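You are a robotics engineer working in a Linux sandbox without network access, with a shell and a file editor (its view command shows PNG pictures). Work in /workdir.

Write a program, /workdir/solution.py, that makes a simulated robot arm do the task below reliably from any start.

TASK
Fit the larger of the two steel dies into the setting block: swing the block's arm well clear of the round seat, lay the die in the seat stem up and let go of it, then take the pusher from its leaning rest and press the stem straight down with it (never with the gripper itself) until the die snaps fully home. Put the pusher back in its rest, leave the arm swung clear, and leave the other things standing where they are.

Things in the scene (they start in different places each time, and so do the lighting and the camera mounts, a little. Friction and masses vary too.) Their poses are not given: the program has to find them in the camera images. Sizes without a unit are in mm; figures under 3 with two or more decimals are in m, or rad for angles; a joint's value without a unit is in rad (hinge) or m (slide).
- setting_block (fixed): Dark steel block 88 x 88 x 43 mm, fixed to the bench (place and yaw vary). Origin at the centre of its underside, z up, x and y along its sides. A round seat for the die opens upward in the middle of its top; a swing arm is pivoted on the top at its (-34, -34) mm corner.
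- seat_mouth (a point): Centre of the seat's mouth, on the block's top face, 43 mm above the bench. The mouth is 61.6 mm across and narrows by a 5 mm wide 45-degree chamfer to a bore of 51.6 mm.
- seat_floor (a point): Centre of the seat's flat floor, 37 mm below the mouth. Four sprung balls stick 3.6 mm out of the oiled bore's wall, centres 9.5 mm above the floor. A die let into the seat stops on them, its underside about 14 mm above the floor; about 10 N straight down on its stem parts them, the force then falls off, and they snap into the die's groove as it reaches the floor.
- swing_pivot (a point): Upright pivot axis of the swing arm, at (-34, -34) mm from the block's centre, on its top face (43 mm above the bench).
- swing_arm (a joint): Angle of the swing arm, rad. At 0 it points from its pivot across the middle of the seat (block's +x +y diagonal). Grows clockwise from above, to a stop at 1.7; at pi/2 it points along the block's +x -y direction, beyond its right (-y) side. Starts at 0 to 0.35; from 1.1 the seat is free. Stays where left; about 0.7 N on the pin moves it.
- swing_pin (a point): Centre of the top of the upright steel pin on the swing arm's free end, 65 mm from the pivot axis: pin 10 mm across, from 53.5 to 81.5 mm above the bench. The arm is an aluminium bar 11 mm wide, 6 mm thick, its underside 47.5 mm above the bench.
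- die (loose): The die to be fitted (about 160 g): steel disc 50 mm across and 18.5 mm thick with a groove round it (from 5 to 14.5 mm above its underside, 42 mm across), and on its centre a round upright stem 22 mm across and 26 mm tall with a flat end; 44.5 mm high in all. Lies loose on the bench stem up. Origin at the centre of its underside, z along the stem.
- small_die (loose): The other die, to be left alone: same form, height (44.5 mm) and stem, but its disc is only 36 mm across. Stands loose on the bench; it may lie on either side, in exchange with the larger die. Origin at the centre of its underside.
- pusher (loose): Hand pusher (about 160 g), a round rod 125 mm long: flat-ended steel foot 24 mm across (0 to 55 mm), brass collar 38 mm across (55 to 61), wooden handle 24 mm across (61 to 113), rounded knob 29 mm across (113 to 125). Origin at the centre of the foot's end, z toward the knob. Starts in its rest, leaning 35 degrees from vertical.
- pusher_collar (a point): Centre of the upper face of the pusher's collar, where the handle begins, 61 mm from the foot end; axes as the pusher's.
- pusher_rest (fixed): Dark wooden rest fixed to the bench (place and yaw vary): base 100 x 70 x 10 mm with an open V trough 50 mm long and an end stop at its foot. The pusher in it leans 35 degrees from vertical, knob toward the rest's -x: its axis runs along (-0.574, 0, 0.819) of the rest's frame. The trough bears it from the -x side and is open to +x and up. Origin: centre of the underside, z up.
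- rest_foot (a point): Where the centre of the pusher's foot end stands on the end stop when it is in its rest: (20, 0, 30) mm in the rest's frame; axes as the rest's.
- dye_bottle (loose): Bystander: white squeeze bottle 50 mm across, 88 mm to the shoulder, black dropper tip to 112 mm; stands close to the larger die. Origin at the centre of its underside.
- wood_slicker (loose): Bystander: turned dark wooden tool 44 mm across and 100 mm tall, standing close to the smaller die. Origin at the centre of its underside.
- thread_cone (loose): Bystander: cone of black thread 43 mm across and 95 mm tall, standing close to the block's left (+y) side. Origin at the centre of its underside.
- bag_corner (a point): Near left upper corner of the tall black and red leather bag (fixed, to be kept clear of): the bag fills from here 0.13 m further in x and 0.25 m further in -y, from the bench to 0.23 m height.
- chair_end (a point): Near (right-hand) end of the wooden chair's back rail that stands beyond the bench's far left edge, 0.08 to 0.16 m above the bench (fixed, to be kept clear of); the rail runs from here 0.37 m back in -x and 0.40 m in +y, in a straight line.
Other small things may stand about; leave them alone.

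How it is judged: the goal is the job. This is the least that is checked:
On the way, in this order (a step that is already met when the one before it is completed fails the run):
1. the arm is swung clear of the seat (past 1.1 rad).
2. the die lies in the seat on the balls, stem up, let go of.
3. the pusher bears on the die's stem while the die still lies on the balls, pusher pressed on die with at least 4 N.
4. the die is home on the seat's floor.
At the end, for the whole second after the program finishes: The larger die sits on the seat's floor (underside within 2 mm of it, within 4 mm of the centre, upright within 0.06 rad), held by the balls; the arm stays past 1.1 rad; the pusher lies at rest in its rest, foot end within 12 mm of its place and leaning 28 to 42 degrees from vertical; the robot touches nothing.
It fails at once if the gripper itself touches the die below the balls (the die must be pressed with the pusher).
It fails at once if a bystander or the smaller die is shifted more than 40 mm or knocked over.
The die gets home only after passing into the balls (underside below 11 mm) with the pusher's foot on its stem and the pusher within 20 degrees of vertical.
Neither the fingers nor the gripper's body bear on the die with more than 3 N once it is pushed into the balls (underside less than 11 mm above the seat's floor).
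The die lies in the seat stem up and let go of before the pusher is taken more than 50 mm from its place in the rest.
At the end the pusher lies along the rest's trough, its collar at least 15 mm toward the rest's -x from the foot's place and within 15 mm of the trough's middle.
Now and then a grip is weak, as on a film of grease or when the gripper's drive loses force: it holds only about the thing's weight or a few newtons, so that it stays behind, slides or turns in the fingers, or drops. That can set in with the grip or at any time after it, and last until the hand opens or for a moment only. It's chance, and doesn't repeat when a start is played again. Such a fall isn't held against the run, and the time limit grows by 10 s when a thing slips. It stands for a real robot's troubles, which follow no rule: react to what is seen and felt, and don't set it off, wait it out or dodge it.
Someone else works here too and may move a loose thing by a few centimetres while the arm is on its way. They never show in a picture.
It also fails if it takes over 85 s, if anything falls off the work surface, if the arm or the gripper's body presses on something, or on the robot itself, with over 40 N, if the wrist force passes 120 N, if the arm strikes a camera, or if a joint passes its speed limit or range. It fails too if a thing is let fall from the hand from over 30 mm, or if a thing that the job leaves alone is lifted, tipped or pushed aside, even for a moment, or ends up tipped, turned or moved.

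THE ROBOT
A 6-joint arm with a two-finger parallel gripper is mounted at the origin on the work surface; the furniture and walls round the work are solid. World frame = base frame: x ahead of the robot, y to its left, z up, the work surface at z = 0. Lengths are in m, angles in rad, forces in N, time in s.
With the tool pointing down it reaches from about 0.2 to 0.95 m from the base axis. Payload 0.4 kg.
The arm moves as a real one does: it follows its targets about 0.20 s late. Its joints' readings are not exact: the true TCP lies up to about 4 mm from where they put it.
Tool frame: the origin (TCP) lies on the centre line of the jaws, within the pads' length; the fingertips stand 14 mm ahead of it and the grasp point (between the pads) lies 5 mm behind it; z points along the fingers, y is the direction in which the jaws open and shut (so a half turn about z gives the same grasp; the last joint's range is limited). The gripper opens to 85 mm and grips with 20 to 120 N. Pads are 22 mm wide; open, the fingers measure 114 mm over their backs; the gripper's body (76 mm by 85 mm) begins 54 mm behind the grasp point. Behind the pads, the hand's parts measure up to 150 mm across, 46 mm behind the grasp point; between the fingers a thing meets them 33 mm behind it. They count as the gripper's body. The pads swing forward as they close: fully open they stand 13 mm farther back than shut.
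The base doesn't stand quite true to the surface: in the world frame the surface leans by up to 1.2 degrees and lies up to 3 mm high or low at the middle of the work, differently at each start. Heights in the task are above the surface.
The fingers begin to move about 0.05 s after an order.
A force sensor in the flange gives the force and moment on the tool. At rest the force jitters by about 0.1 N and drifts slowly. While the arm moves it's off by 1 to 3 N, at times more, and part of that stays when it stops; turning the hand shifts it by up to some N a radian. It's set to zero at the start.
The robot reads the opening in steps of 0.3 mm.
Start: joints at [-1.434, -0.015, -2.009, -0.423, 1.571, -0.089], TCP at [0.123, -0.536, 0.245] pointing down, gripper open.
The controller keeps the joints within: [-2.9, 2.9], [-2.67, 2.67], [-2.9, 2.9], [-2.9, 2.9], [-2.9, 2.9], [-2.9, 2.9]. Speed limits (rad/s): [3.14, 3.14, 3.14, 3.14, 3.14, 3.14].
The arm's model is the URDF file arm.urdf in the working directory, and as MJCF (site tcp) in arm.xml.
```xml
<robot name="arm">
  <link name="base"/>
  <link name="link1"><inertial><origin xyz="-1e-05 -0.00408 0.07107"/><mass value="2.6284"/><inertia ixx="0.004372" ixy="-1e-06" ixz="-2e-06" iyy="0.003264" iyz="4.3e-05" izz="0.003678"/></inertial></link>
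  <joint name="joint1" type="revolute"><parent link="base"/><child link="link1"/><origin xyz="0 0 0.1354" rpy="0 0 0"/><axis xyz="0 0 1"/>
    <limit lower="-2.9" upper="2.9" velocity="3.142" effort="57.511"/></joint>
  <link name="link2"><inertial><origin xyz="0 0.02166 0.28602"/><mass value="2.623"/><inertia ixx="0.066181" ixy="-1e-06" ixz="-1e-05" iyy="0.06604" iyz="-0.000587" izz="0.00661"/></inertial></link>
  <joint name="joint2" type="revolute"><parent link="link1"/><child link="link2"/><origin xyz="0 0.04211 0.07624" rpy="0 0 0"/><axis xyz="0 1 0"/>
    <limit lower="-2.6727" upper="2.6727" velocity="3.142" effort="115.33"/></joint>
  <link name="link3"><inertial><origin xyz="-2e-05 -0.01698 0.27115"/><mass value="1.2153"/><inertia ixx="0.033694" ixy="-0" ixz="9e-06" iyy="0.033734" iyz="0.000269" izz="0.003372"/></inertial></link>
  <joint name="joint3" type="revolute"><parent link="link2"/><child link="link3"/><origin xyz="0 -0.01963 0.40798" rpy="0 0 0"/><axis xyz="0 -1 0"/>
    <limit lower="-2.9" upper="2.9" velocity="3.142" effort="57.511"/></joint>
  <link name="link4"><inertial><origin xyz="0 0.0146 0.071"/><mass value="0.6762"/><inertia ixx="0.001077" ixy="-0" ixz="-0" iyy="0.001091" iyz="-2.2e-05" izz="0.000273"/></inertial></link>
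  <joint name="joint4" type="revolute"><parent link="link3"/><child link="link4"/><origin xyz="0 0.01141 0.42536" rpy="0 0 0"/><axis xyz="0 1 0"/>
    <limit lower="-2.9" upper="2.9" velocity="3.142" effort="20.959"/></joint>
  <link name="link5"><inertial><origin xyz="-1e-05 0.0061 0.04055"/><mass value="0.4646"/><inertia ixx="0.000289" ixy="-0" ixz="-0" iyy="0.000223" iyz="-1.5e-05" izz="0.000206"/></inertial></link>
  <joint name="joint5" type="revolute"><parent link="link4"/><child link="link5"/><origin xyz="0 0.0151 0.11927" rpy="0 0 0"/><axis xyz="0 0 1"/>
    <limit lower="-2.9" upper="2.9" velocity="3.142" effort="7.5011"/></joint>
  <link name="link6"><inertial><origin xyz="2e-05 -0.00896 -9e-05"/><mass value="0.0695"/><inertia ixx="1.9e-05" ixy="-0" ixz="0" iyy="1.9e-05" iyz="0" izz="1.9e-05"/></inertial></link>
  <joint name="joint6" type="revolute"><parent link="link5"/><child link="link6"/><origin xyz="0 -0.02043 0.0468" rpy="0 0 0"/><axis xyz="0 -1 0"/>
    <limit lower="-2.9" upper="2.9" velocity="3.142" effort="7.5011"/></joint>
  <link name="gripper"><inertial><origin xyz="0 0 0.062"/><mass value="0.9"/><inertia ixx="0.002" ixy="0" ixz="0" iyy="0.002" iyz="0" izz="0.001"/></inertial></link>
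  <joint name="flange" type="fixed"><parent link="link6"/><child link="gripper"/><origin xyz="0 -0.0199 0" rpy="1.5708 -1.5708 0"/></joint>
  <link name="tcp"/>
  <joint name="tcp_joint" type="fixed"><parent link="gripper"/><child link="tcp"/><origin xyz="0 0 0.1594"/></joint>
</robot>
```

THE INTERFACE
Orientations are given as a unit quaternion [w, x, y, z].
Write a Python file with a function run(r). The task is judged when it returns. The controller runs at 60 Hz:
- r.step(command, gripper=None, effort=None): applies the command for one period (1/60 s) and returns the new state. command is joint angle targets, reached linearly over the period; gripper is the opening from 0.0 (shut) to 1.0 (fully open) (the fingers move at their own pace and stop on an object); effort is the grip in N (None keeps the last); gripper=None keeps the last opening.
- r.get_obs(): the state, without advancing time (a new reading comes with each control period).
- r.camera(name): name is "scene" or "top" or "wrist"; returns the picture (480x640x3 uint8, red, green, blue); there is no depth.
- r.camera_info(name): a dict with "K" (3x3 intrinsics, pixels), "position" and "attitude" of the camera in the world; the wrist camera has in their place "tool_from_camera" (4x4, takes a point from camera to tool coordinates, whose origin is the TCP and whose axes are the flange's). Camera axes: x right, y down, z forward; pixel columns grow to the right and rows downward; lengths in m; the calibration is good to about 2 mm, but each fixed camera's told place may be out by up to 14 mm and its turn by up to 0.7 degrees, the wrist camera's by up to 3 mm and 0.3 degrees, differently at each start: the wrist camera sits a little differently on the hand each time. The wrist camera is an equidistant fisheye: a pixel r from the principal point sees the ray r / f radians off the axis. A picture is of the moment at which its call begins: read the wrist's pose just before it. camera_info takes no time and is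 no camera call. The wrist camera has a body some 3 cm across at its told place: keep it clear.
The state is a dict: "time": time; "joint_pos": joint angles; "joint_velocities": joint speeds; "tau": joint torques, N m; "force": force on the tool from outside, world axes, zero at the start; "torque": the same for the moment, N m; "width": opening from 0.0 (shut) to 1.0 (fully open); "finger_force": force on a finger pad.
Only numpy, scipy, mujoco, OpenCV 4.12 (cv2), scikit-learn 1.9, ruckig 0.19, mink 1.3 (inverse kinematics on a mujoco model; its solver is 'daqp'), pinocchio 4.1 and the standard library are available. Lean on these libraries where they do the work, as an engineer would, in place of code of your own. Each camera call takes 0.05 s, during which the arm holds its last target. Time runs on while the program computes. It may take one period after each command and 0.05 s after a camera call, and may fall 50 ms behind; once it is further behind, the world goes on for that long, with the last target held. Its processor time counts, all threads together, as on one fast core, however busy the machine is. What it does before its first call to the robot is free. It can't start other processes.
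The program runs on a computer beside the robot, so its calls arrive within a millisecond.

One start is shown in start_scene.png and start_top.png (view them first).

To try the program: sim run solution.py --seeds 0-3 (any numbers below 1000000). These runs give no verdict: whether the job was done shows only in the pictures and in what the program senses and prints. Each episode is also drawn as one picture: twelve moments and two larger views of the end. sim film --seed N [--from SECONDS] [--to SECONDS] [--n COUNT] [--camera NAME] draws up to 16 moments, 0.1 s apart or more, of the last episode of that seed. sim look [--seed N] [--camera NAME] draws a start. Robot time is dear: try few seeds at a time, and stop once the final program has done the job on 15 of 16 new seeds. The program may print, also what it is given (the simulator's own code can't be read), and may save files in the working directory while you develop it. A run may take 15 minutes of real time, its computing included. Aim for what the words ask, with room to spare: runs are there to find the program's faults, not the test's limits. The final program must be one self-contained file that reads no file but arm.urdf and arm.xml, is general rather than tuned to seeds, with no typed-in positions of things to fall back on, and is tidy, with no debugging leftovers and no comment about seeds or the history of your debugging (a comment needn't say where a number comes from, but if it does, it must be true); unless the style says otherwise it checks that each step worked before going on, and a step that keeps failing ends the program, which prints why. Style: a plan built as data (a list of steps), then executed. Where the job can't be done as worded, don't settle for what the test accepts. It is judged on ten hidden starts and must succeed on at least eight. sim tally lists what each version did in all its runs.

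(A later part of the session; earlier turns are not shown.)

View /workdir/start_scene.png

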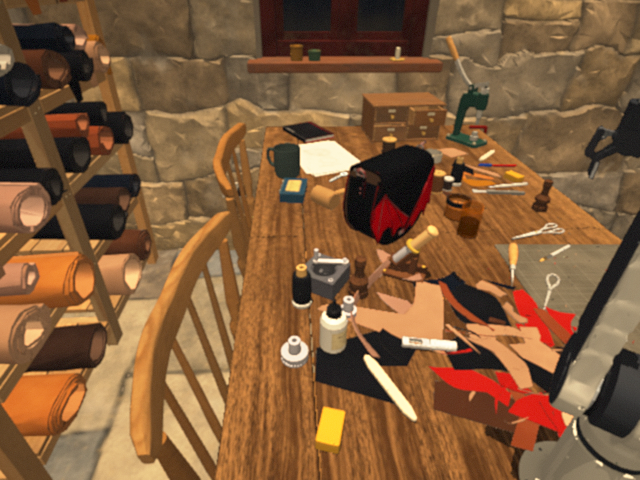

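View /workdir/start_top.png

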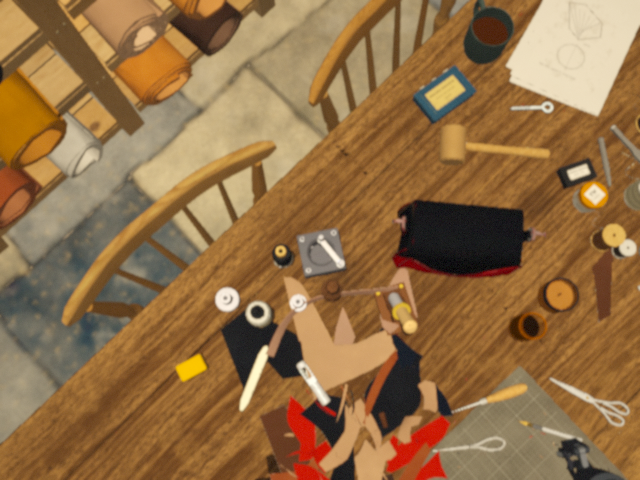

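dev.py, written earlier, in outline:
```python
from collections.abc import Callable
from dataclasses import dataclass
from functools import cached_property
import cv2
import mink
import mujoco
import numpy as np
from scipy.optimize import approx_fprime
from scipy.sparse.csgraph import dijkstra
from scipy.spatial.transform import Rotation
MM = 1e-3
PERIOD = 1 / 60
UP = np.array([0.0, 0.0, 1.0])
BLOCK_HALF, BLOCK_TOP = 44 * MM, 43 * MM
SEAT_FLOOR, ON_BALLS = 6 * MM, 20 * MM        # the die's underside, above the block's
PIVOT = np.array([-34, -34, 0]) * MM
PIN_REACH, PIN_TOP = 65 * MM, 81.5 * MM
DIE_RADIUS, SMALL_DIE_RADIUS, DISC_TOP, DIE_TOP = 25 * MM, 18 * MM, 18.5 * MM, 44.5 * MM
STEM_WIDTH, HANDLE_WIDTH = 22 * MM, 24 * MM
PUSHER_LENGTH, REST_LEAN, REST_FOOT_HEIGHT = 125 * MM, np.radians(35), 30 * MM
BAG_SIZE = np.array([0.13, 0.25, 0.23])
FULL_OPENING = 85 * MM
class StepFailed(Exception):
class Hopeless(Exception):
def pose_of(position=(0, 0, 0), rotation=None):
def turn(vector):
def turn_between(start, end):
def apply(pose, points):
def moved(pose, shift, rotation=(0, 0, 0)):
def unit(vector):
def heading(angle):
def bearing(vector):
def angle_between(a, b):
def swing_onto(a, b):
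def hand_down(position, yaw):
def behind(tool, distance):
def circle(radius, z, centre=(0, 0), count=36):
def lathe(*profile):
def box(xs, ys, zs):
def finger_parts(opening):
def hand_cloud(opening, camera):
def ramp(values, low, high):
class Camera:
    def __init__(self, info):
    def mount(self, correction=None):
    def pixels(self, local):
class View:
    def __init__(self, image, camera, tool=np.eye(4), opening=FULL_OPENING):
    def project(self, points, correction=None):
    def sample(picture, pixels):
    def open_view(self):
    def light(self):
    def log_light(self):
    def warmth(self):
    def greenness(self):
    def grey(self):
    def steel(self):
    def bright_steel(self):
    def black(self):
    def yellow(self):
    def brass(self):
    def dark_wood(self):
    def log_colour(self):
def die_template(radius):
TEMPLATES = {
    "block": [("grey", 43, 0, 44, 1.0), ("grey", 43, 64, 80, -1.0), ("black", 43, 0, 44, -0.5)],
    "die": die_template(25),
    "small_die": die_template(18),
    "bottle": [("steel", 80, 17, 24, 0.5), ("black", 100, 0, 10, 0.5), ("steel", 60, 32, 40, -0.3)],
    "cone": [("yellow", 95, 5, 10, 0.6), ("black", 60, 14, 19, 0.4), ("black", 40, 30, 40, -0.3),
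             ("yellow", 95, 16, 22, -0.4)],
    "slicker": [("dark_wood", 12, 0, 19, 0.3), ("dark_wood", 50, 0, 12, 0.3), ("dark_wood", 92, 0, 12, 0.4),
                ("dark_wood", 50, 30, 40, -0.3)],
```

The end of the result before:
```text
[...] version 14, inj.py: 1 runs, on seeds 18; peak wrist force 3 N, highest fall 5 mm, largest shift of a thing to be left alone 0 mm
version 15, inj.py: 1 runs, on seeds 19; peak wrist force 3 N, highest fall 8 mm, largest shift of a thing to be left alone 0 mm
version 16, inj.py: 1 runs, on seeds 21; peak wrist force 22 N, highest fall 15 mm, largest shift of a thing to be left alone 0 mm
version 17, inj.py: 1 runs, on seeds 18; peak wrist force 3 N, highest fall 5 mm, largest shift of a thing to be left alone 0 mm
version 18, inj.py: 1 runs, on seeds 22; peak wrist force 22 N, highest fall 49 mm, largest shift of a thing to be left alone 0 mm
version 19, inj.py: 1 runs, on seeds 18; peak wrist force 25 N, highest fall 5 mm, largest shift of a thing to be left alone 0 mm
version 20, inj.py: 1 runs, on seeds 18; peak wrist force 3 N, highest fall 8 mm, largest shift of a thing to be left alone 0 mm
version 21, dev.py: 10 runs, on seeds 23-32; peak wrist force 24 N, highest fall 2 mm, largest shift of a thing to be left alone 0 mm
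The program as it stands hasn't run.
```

```bash
cd /workdir; ls -t out*.txt | head; grep -E "^seed|pressed|held|trough|rested|pusher \[|tag|TURNED" out.txt | cut -c1-200
```

```text
out2.txt
out1.txt
grep: out.txt: No such file or directory
```

```bash
cd /workdir; ls -lt | head -20; cat out1.txt out2.txt| grep -E "^seed|pressed|held|trough|rested|pusher \[|tag|TURNED|seated" | cut -c1-200
```

```text
total 35560
-rw-r--r-- 1 agent agent 5143926 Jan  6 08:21 z.png
-rw-r--r-- 1 agent agent 3613274 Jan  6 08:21 a.png
-rw-r--r-- 1 agent agent   21741 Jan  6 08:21 out2.txt
drwxr-xr-x 2 agent agent    4096 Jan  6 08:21 pics
drwxr-xr-x 2 agent agent    4096 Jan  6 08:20 rec
-rw-r--r-- 1 agent agent   59421 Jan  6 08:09 dev.py
-rw-r--r-- 1 agent agent     522 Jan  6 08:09 chk.py
-rw-r--r-- 1 agent agent    3343 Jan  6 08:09 o18.txt
-rw-r--r-- 1 agent agent   60158 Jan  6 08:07 inj.py
-rw-r--r-- 1 agent agent     158 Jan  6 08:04 summ.sh
-rw-r--r-- 1 agent agent    2979 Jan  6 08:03 o22.txt
-rw-r--r-- 1 agent agent     479 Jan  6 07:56 td.py
-rw-r--r-- 1 agent agent 2877490 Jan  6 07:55 m.png
-rw-r--r-- 1 agent agent    2282 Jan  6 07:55 o21.txt
-rw-r--r-- 1 agent agent    3178 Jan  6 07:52 o19.txt
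-rw-r--r-- 1 agent agent   59086 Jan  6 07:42 inj21.py
-rw-r--r-- 1 agent agent    2853 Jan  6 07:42 o20.txt
-rw-r--r-- 1 agent agent   59086 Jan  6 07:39 inj20.py
-rw-r--r-- 1 agent agent   59086 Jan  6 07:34 inj19.py
seed 14: ran (43.42 s, 0.18 s of it while the program computed)
     18.1 held [-0.0001 -0.0002  0.0392] [-0.0017 -0.0002 -1.    ] 0.9231 0.0197 59.3370
     23.1 seated [0.0001 0.     0.0196] 1.0000
     25.5 pusher [ 0.0015  0.0045 -0.0026] 35.3628 0.6648
     30.0 held [-0.0007  0.0001  0.0872] [-0.0009 -0.0009 -1.    ] 0.7533 0.0227 76.9669
     34.2 pressed True [ 0.003  -0.001   0.0467]
     35.1 seated [0.     0.0004 0.006 ] 0.9166
     38.2 held [-0.0016 -0.0004  0.0872] [-0.0031 -0.0008 -1.    ] 0.7470 0.0224 78.6987
     40.0 trough False [0.0004 0.0007 0.0012]
     40.7 rested True [ 0.0017  0.0009 -0.0014]
     42.1 pusher [ 0.0009  0.0009 -0.0008] 35.6440 0.6656
    tag 289376
seed 15: ran (44.62 s, 0.35 s of it while the program computed)
     18.3 held [-0.0002 -0.      0.0395] [ 0.0018  0.0003 -1.    ] 0.9740 0.0197 59.8261
     23.4 seated [ 0.     -0.0004  0.0183] 0.9861
     26.0 pusher [-0.0027 -0.0017 -0.0042] 35.3049 0.6158
     30.7 held [-0.0006  0.0003  0.0873] [ 0.0009  0.0008 -1.    ] 0.6497 0.0241 13.8129
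     30.7   TURNED? [-0.0028  0.0001  0.0874] [ 0.0387  0.0039 -0.9992] 0.8026
     35.0 pressed True [0.0031 0.     0.0474]
     35.8 seated [0.0001 0.0001 0.0068] 1.0000
     39.1 held [-0.0017 -0.0001  0.0873] [-0.0002  0.0005 -1.    ] 0.8131 0.0227 78.2939
     40.9 trough False [0.0002 0.0004 0.0014]
     41.7 rested True [ 0.0028  0.0011 -0.002 ]
     43.2 pusher [ 0.0011  0.0017 -0.0017] 36.1888 0.5625
    tag 306732
seed 16: ran (42.8 s, 0.13 s of it while the program computed)
     17.2 held [0.     0.0001 0.0392] [-0.002 -0.001 -1.   ] 0.9351 0.0197 59.6783
     22.5 seated [-0.     -0.0001  0.0186] 1.0000
     25.0 pusher [ 0.0023  0.0056 -0.0001] 35.0837 0.8039
     29.5 held [ 0.0006 -0.0001  0.087 ] [-0.0015 -0.0002 -1.    ] 0.8442 0.0227 78.2730
     33.6 pressed True [ 0.0031 -0.0002  0.0488]
     34.5 seated [-0.0002  0.0003  0.0049] 1.0000
     37.6 held [ 0.0006 -0.0002  0.087 ] [-0.0035  0.0009 -1.    ] 0.8402 0.0227 78.5106
     39.4 trough False [-0.0001 -0.      0.0012]
     40.0 rested True [ 0.0009 -0.0003  0.0004]
     41.4 pusher [ 0.0002 -0.0002  0.0002] 35.7052 0.6915
    tag 299977
seed 17: ran (42.96 s, 0.23 s of it while the program computed)
     17.7 held [-0.     -0.0003  0.0393] [-0.0005  0.0003 -1.    ] 0.9560 0.0197 59.7842
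     22.5 seated [-0.     -0.0003  0.0191] 1.0000
     25.1 pusher [-0.0033  0.0028 -0.0039] 35.7515 0.7754
     29.8 held [-0.0002 -0.0002  0.0873] [-0.0001  0.0005 -1.    ] 0.8394 0.0227 78.2819
     33.8 pressed True [ 0.003  -0.0006  0.0498]
     34.7 seated [-0.0002  0.0002  0.0072] 0.9692
     37.8 held [-0.0004 -0.0002  0.0873] [-0.0002  0.0015 -1.    ] 0.8242 0.0227 78.4135
     39.6 trough False [-0.      0.0001  0.0013]
     40.3 rested True [ 0.0007 -0.      0.0003]
     41.6 pusher [ 0.0005  0.0012 -0.0005] 36.1552 0.7989
    tag 313714
seed 14 drawn, picture: /workdir/pics/film_28_14.png
seed 15 drawn, picture: /workdir/pics/film_28_15.png
seed 16 drawn, picture: /workdir/pics/film_28_16.png
seed 17 drawn, picture: /workdir/pics/film_28_17.png
seed 23: ran (45.18 s, 0.49 s of it while the program computed)
     17.3 held [-0.0004 -0.0001  0.0392] [-0.0027 -0.0004 -1.    ] 0.8694 0.0197 59.9298
     23.6 seated [-0.0001 -0.0001  0.0183] 0.9167
     26.2 pusher [-0.0001  0.0038 -0.0015] 35.2958 0.7321
     30.9 held [0.0009 0.0001 0.087 ] [-0.0015 -0.0004 -1.    ] 0.8538 0.0233 53.0086
     35.2 pressed True [0.0031 0.0008 0.0455]
     36.1 seated [-0.0004  0.0001  0.0049] 0.8371
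     39.4 held [-0.0001 -0.0004  0.0869] [-0.0041 -0.0007 -1.    ] 0.6464 0.0224 78.6464
     39.4   TURNED? [ 0.0005 -0.0003  0.0869] [-0.021  -0.0032 -0.9998] 0.7335
     41.3 trough False [0.0006 0.0008 0.0013]
     42.2 rested True [ 0.0031  0.0013 -0.0027]
     43.5 pusher [0.0019 0.0015 0.0024] 39.2190 0.7752
    tag 299486
seed 24: ran (44.6 s, 0.67 s of it while the program computed)
     19.7 held [ 0.     -0.      0.0396] [ 0.002   0.0024 -1.    ] 0.6858 0.0197 59.7225
     19.7   TURNED? [-0.0009 -0.0004  0.0414] [ 0.0022  0.007  -1.    ] 0.8797
     24.2 seated [-0.0001 -0.0004  0.0195] 0.9722
     26.8 pusher [-0.0059 -0.002  -0.003 ] 35.3728 0.5210
     31.6 held [-0.0007 -0.0001  0.0873] [ 0.0018  0.0007 -1.    ] 0.7257 0.0227 78.2869
     35.5 pressed True [ 0.0029 -0.0007  0.052 ]
     36.3 seated [-0.0001  0.0002  0.0063] 0.9861
     39.4 held [-0.0009 -0.      0.0873] [ 0.0028  0.0029 -1.    ] 0.7339 0.0227 78.4289
     41.2 trough False [-0.      0.0001  0.0013]
     41.8 rested True [ 0.0007 -0.0002  0.0003]
     43.2 pusher [ 0.0024  0.0021 -0.0031] 36.0583 0.7184
    tag 304456
seed 25: ran (46.02 s, 0.18 s of it while the program computed)
     19.4 held [-0.0012  0.0001  0.0392] [-0.0026  0.0009 -1.    ] 0.9189 0.0197 59.4342
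     26.1 seated [ 0.0001 -0.0002  0.0196] 1.0000
     28.5 pusher [-0.0002  0.0015  0.0005] 34.7654 0.8408
     32.9 held [-0.0003  0.0004  0.0872] [-0.0015  0.0002 -1.    ] 0.7999 0.0227 78.2351
     37.0 pressed True [ 0.0031 -0.0003  0.0493]
     37.8 seated [-0.0003  0.0004  0.0041] 0.9107
     40.8 held [-0.0003  0.      0.0872] [-0.001   0.0006 -1.    ] 0.9428 0.0227 78.4051
     42.6 trough False [-0.0001 -0.      0.0012]
     43.2 rested True [ 0.0007 -0.0005  0.0003]
     44.6 pusher [ 0.0003 -0.0005  0.0001] 35.4623 0.8473
    tag 328991
seed 26: ran (44.73 s, 0.28 s of it while the program computed)
     17.9 held [ 0.0002 -0.0003  0.0391] [-0.0029 -0.0002 -1.    ] 0.8077 0.0200 58.9221
     24.9 seated [-0.0003 -0.0002  0.0181] 0.9306
     27.3 pusher [ 0.0033  0.003  -0.0022] 35.3788 0.8246
     31.8 held [-0.0001 -0.0001  0.0874] [ 0.     -0.0006 -1.    ] 0.8806 0.0227 77.1270
     35.7 pressed True [0.0008 0.0002 0.048 ]
     36.6 seated [ 0.0004 -0.0001  0.006 ] 1.0000
     39.7 held [-0.0003 -0.0001  0.0874] [ 0.0003  0.0004 -1.    ] 0.8105 0.0227 78.7235
     41.4 trough False [-0.      0.      0.0012]
     42.1 rested True [ 0.0004 -0.0003  0.0001]
     43.3 pusher [ 0.      0.     -0.0001] 35.6511 0.8107
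    tag 303832
seed 27: ran (41.79 s, 0.29 s of it while the program computed)
     17.4 held [-0.0001 -0.0003  0.0393] [-0.0008  0.0002 -1.    ] 0.9615 0.0200 59.1990
     21.9 seated [-0.0001 -0.0003  0.0185] 1.0000
     24.4 pusher [-0.0023  0.004  -0.0049] 35.1586 0.5865
     28.9 held [-0.0016 -0.      0.0874] [ 0.0006 -0.0003 -1.    ] 0.8577 0.0227 78.2852
     32.9 pressed True [ 0.003  -0.0003  0.0502]
     33.7 seated [-0.0003  0.0003  0.0065] 0.9722
     36.7 held [-0.0017 -0.      0.0874] [ 0.0013 -0.0002 -1.    ] 0.7834 0.0227 78.7213
     38.5 trough False [0.0002 0.0003 0.0015]
     39.1 rested True [0.0007 0.0001 0.0005]
     40.4 pusher [ 0.0011  0.0011 -0.0011] 35.5758 0.6167
    tag 300502
seed 28: ran (45.11 s, 0.38 s of it while the program computed)
     19.1 held [-0.0001 -0.0001  0.0396] [ 0.0022  0.0019 -1.    ] 0.8831 0.0197 59.8931
     23.8 seated [ 0.0004 -0.0003  0.0192] 0.8986
     26.5 pusher [-0.0037  0.0021 -0.0043] 35.6314 0.7846
     31.4 held [-0.0007 -0.0002  0.0874] [ 0.     -0.0005 -1.    ] 0.7593 0.0227 76.3440
     35.5 pressed True [0.0031 0.     0.0485]
     36.4 seated [0.0001 0.0001 0.0061] 0.9583
     39.8 held [-0.0007 -0.0003  0.0873] [ 0.0003  0.0007 -1.    ] 0.8493 0.0227 78.8206
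     41.6 trough False [0.     0.0001 0.0013]
     42.2 rested True [0.0007 0.0001 0.0003]
     43.7 pusher [ 0.0008  0.0015 -0.0007] 36.3315 0.8402
    tag 279136
seed 29: ran (43.83 s, 0.25 s of it while the program computed)
     19.6 held [-0.      0.0003  0.0394] [-0.0009  0.0012 -1.    ] 0.8928 0.0194 59.4499
     23.8 seated [ 0.0001 -0.0002  0.0196] 0.9799
     26.3 pusher [0.0005 0.0055 0.    ] 35.3672 0.8118
     30.7 held [-0.0005  0.0001  0.0873] [ 0.0006  0.0001 -1.    ] 0.8562 0.0227 78.2347
     34.8 pressed True [ 0.003  -0.0002  0.049 ]
     35.7 seated [-0.      0.      0.0049] 1.0000
     38.7 held [-0.0004  0.0001  0.0873] [-0.0006 -0.     -1.    ] 0.8806 0.0227 78.4142
     40.5 trough False [-0.      0.0001  0.0012]
     41.1 rested True [ 0.0005 -0.0004  0.0003]
     42.4 pusher [ 0.0005  0.0002 -0.0004] 35.6532 0.7243
    tag 329680
seed 30: ran (43.23 s, 0.28 s of it while the program computed)
     19.3 held [0.0001 0.0003 0.0395] [-0.      0.0013 -1.    ] 0.7922 0.0197 60.1815
     23.5 seated [ 0.0004 -0.0003  0.0193] 0.8884
     25.8 pusher [ 0.0013  0.0025 -0.004 ] 35.6191 0.8284
     30.2 held [-0.0005  0.0001  0.087 ] [-0.0004 -0.0001 -1.    ] 0.9187 0.0224 77.4399
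     34.3 pressed True [ 0.0029 -0.0009  0.0479]
     35.2 seated [0.0003 0.0002 0.0067] 1.0000
     38.1 held [-0.0003 -0.0001  0.087 ] [-0.0016 -0.0002 -1.    ] 0.7570 0.0224 78.4537
     39.9 trough False [0.0001 0.0003 0.0012]
     40.5 rested True [0.0007 0.0002 0.0005]
     41.8 pusher [ 0.001   0.0007 -0.0006] 36.0918 0.8495
    tag 268051
seed 31: ran (42.49 s, 0.12 s of it while the program computed)
     18.1 held [-0.0001 -0.0003  0.0393] [-0.001   0.0005 -1.    ] 0.9531 0.0197 59.5200
     22.3 seated [ 0.0001 -0.0003  0.0184] 0.9583
     24.8 pusher [-0.0034  0.0041 -0.0039] 35.6990 0.6884
     29.5 held [-0.0004 -0.0003  0.0873] [ 0.0002  0.0006 -1.    ] 0.7106 0.0227 78.2615
     33.4 pressed True [ 0.003  -0.0006  0.0514]
     34.2 seated [-0.      0.0001  0.0062] 0.9098
     37.3 held [-0.0004 -0.0003  0.0873] [ 0.0002  0.0015 -1.    ] 0.8167 0.0227 78.8185
     39.1 trough False [0.0001 0.0002 0.0013]
     39.7 rested True [ 0.0009 -0.      0.0005]
     41.1 pusher [ 0.0014  0.0021 -0.0018] 36.4573 0.7819
    tag 273315
seed 32: ran (45.08 s, 0.28 s of it while the program computed)
     19.2 held [-0.0004  0.0001  0.0395] [ 0.0017  0.0013 -1.    ] 0.9980 0.0197 60.0842
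     23.6 seated [ 0.0003 -0.0002  0.0185] 1.0000
     26.2 pusher [-0.0005  0.0027 -0.0036] 35.6086 0.5957
     30.8 held [-0.0023 -0.0003  0.0873] [ 0.001   0.0002 -1.    ] 0.4943 0.0238 19.6816
     30.8   TURNED? [-0.004  -0.0001  0.0872] [ 0.0419  0.0054 -0.9991] 0.7996
     35.3 pressed True [ 0.003  -0.0018  0.0425]
     36.3 seated [ 0.0003 -0.0001  0.0064] 1.0000
     39.5 held [-0.0064 -0.0006  0.0872] [ 0.0386  0.0046 -0.9992] 0.6741 0.0222 78.7456
     39.5   TURNED? [-0.0173 -0.0013  0.086 ] [ 0.1949  0.0055 -0.9808] 0.7317
     41.4 trough False [0.0008 0.0009 0.0018]
     42.4 rested True [ 0.0034  0.0022 -0.0048]
     43.7 pusher [ 0.0012  0.0015 -0.0015] 36.7417 0.5586
    tag 308711
seed 23 drawn, picture: /workdir/pics/film_49_23.png
seed 24 drawn, picture: /workdir/pics/film_49_24.png
seed 25 drawn, picture: /workdir/pics/film_49_25.png
seed 26 drawn, picture: /workdir/pics/film_49_26.png
seed 27 drawn, picture: /workdir/pics/film_49_27.png
seed 28 drawn, picture: /workdir/pics/film_49_28.png
seed 29 drawn, picture: /workdir/pics/film_49_29.png
seed 30 drawn, picture: /workdir/pics/film_49_30.png
seed 31 drawn, picture: /workdir/pics/film_49_31.png
seed 32 drawn, picture: /workdir/pics/film_49_32.png
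```

```bash
cd /workdir; cat show.py; cat > th.py <<'E'
import pickle, sys, time
from dev import *
import dev
for tag in sys.argv[1:]:
    R = pickle.load(open(f"rec/{tag}.pkl","rb"))
    cam = Camera(R["info"]["wrist"])
    seen=set()
    for f in R["fits"]:
        if f[1]!="HELD_PUSHER" or f[0] in seen: continue
        seen.add(f[0])
        t,n,guess,res,im,tool,op,corr,a=f
        cam.correction=corr
        v=View(im,cam,opening=op)
        print(tag,round(t,1),"nominal",res[0][:3,3],round(res[0][0,2],3),round(res[1],2))
        base=hand_down([0,0,guess[2,3]],0)
        for slides,tilts,sp in (((0,-4,-8,-12),np.arange(-0.35,0.36,0.025),[3*MM,2*MM,2*MM,0.01,0.04,1e-4]),):
            t0=time.process_time()
            gs=[pose_of(UP*s*MM,turn([0,tl,0]))@base for s in slides for tl in tilts]
            p,s=best_fit(HELD_PUSHER,gs,v,np.array(sp))
            print("      free",p[:3,3],round(p[0,2],3),round(s,2),round(time.process_time()-t0,2))
E
python th.py 299486 308711 306732 289376 304456 328991 300502 268051 273315
```

```text
import pickle,sys
from tv import *
R=pickle.load(open(f'rec/{sys.argv[1]}.pkl','rb'));cam=Camera(R['info']['wrist']);ims=[]
t0,t1=(float(sys.argv[2]),float(sys.argv[3])) if len(sys.argv)>2 else (0,999)
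for t,n,g,(p,q),im,tool,op,cor,a in R['fits']:
    if not t0<=t<=t1: continue
    cam.correction=cor;v=View(im,cam,tool,op);v.image=(im*(0.6+0.4*v.open_view[...,None])).astype(np.uint8)
    i=draw(v,globals()[n],p,2,100);cv2.putText(i,f'{t:.1f} {n} {q:.2f}',(5,20),0,.6,(0,255,255),2);ims.append(i)
while len(ims)%5: ims.append(ims[0]*0)
cv2.imwrite('z.png',np.vstack([np.hstack(ims[i:i+5]) for i in range(0,len(ims),5)]))
299486 30.9 nominal [0.0009 0.0001 0.087 ] -0.002 0.85
      free [0.0013 0.0001 0.0875] -0.013 0.86 1.23
299486 39.4 nominal [-0.0001 -0.0004  0.0869] -0.004 0.65
      free [ 0.0016 -0.      0.0829] -0.017 0.75 1.02
308711 30.8 nominal [-0.0023 -0.0003  0.0873] 0.001 0.49
      free [-0.0043 -0.0002  0.0882] 0.041 0.76 0.9
308711 39.5 nominal [-0.0064 -0.0006  0.0872] 0.039 0.67
      free [-0.0037 -0.0002  0.0798] 0.032 0.88 0.92
306732 30.7 nominal [-0.0006  0.0003  0.0873] 0.001 0.65
      free [-0.0031  0.      0.0882] 0.037 0.8 1.09
306732 39.1 nominal [-0.0017 -0.0001  0.0873] -0.0 0.81
      free [0.0002 0.0004 0.0806] 0.01 0.86 0.93
289376 30.0 nominal [-0.0007  0.0001  0.0872] -0.001 0.75
      free [-0.0007  0.0001  0.0875] -0.004 0.71 0.91
289376 38.2 nominal [-0.0016 -0.0004  0.0872] -0.003 0.75
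      free [ 0.0008 -0.      0.0801] 0.003 0.77 0.92
304456 31.6 nominal [-0.0007 -0.0001  0.0873] 0.002 0.73
      free [-0.0014 -0.0002  0.0884] 0.016 0.89 0.99
304456 39.4 nominal [-0.0009 -0.      0.0873] 0.003 0.73
      free [-0.0015 -0.0003  0.0883] 0.013 0.82 0.95
328991 32.9 nominal [-0.0003  0.0004  0.0872] -0.002 0.8
      free [-0.0002  0.0003  0.0876] -0.009 0.8 0.95
328991 40.8 nominal [-0.0003  0.      0.0872] -0.001 0.94
      free [-0.0004 -0.      0.0869] 0.003 0.94 0.95
300502 28.9 nominal [-0.0016 -0.      0.0874] 0.001 0.86
      free [-0.0017  0.      0.0873] 0.004 0.84 0.96
300502 36.7 nominal [-0.0017 -0.      0.0874] 0.001 0.78
      free [-0.0001  0.0003  0.0809] 0.016 0.88 0.97
268051 30.2 nominal [-0.0005  0.0001  0.087 ] -0.0 0.92
      free [-0.0006  0.0001  0.0875] -0.002 0.95 0.91
268051 38.1 nominal [-0.0003 -0.0001  0.087 ] -0.002 0.76
      free [0.0018 0.0003 0.08  ] 0.002 0.76 1.0
273315 29.5 nominal [-0.0004 -0.0003  0.0873] 0.0 0.71
      free [-0.0007 -0.0004  0.0878] 0.001 0.73 0.99
273315 37.3 nominal [-0.0004 -0.0003  0.0873] 0.0 0.82
      free [ 0.0001 -0.0002  0.085 ] 0.004 0.83 0.94
```

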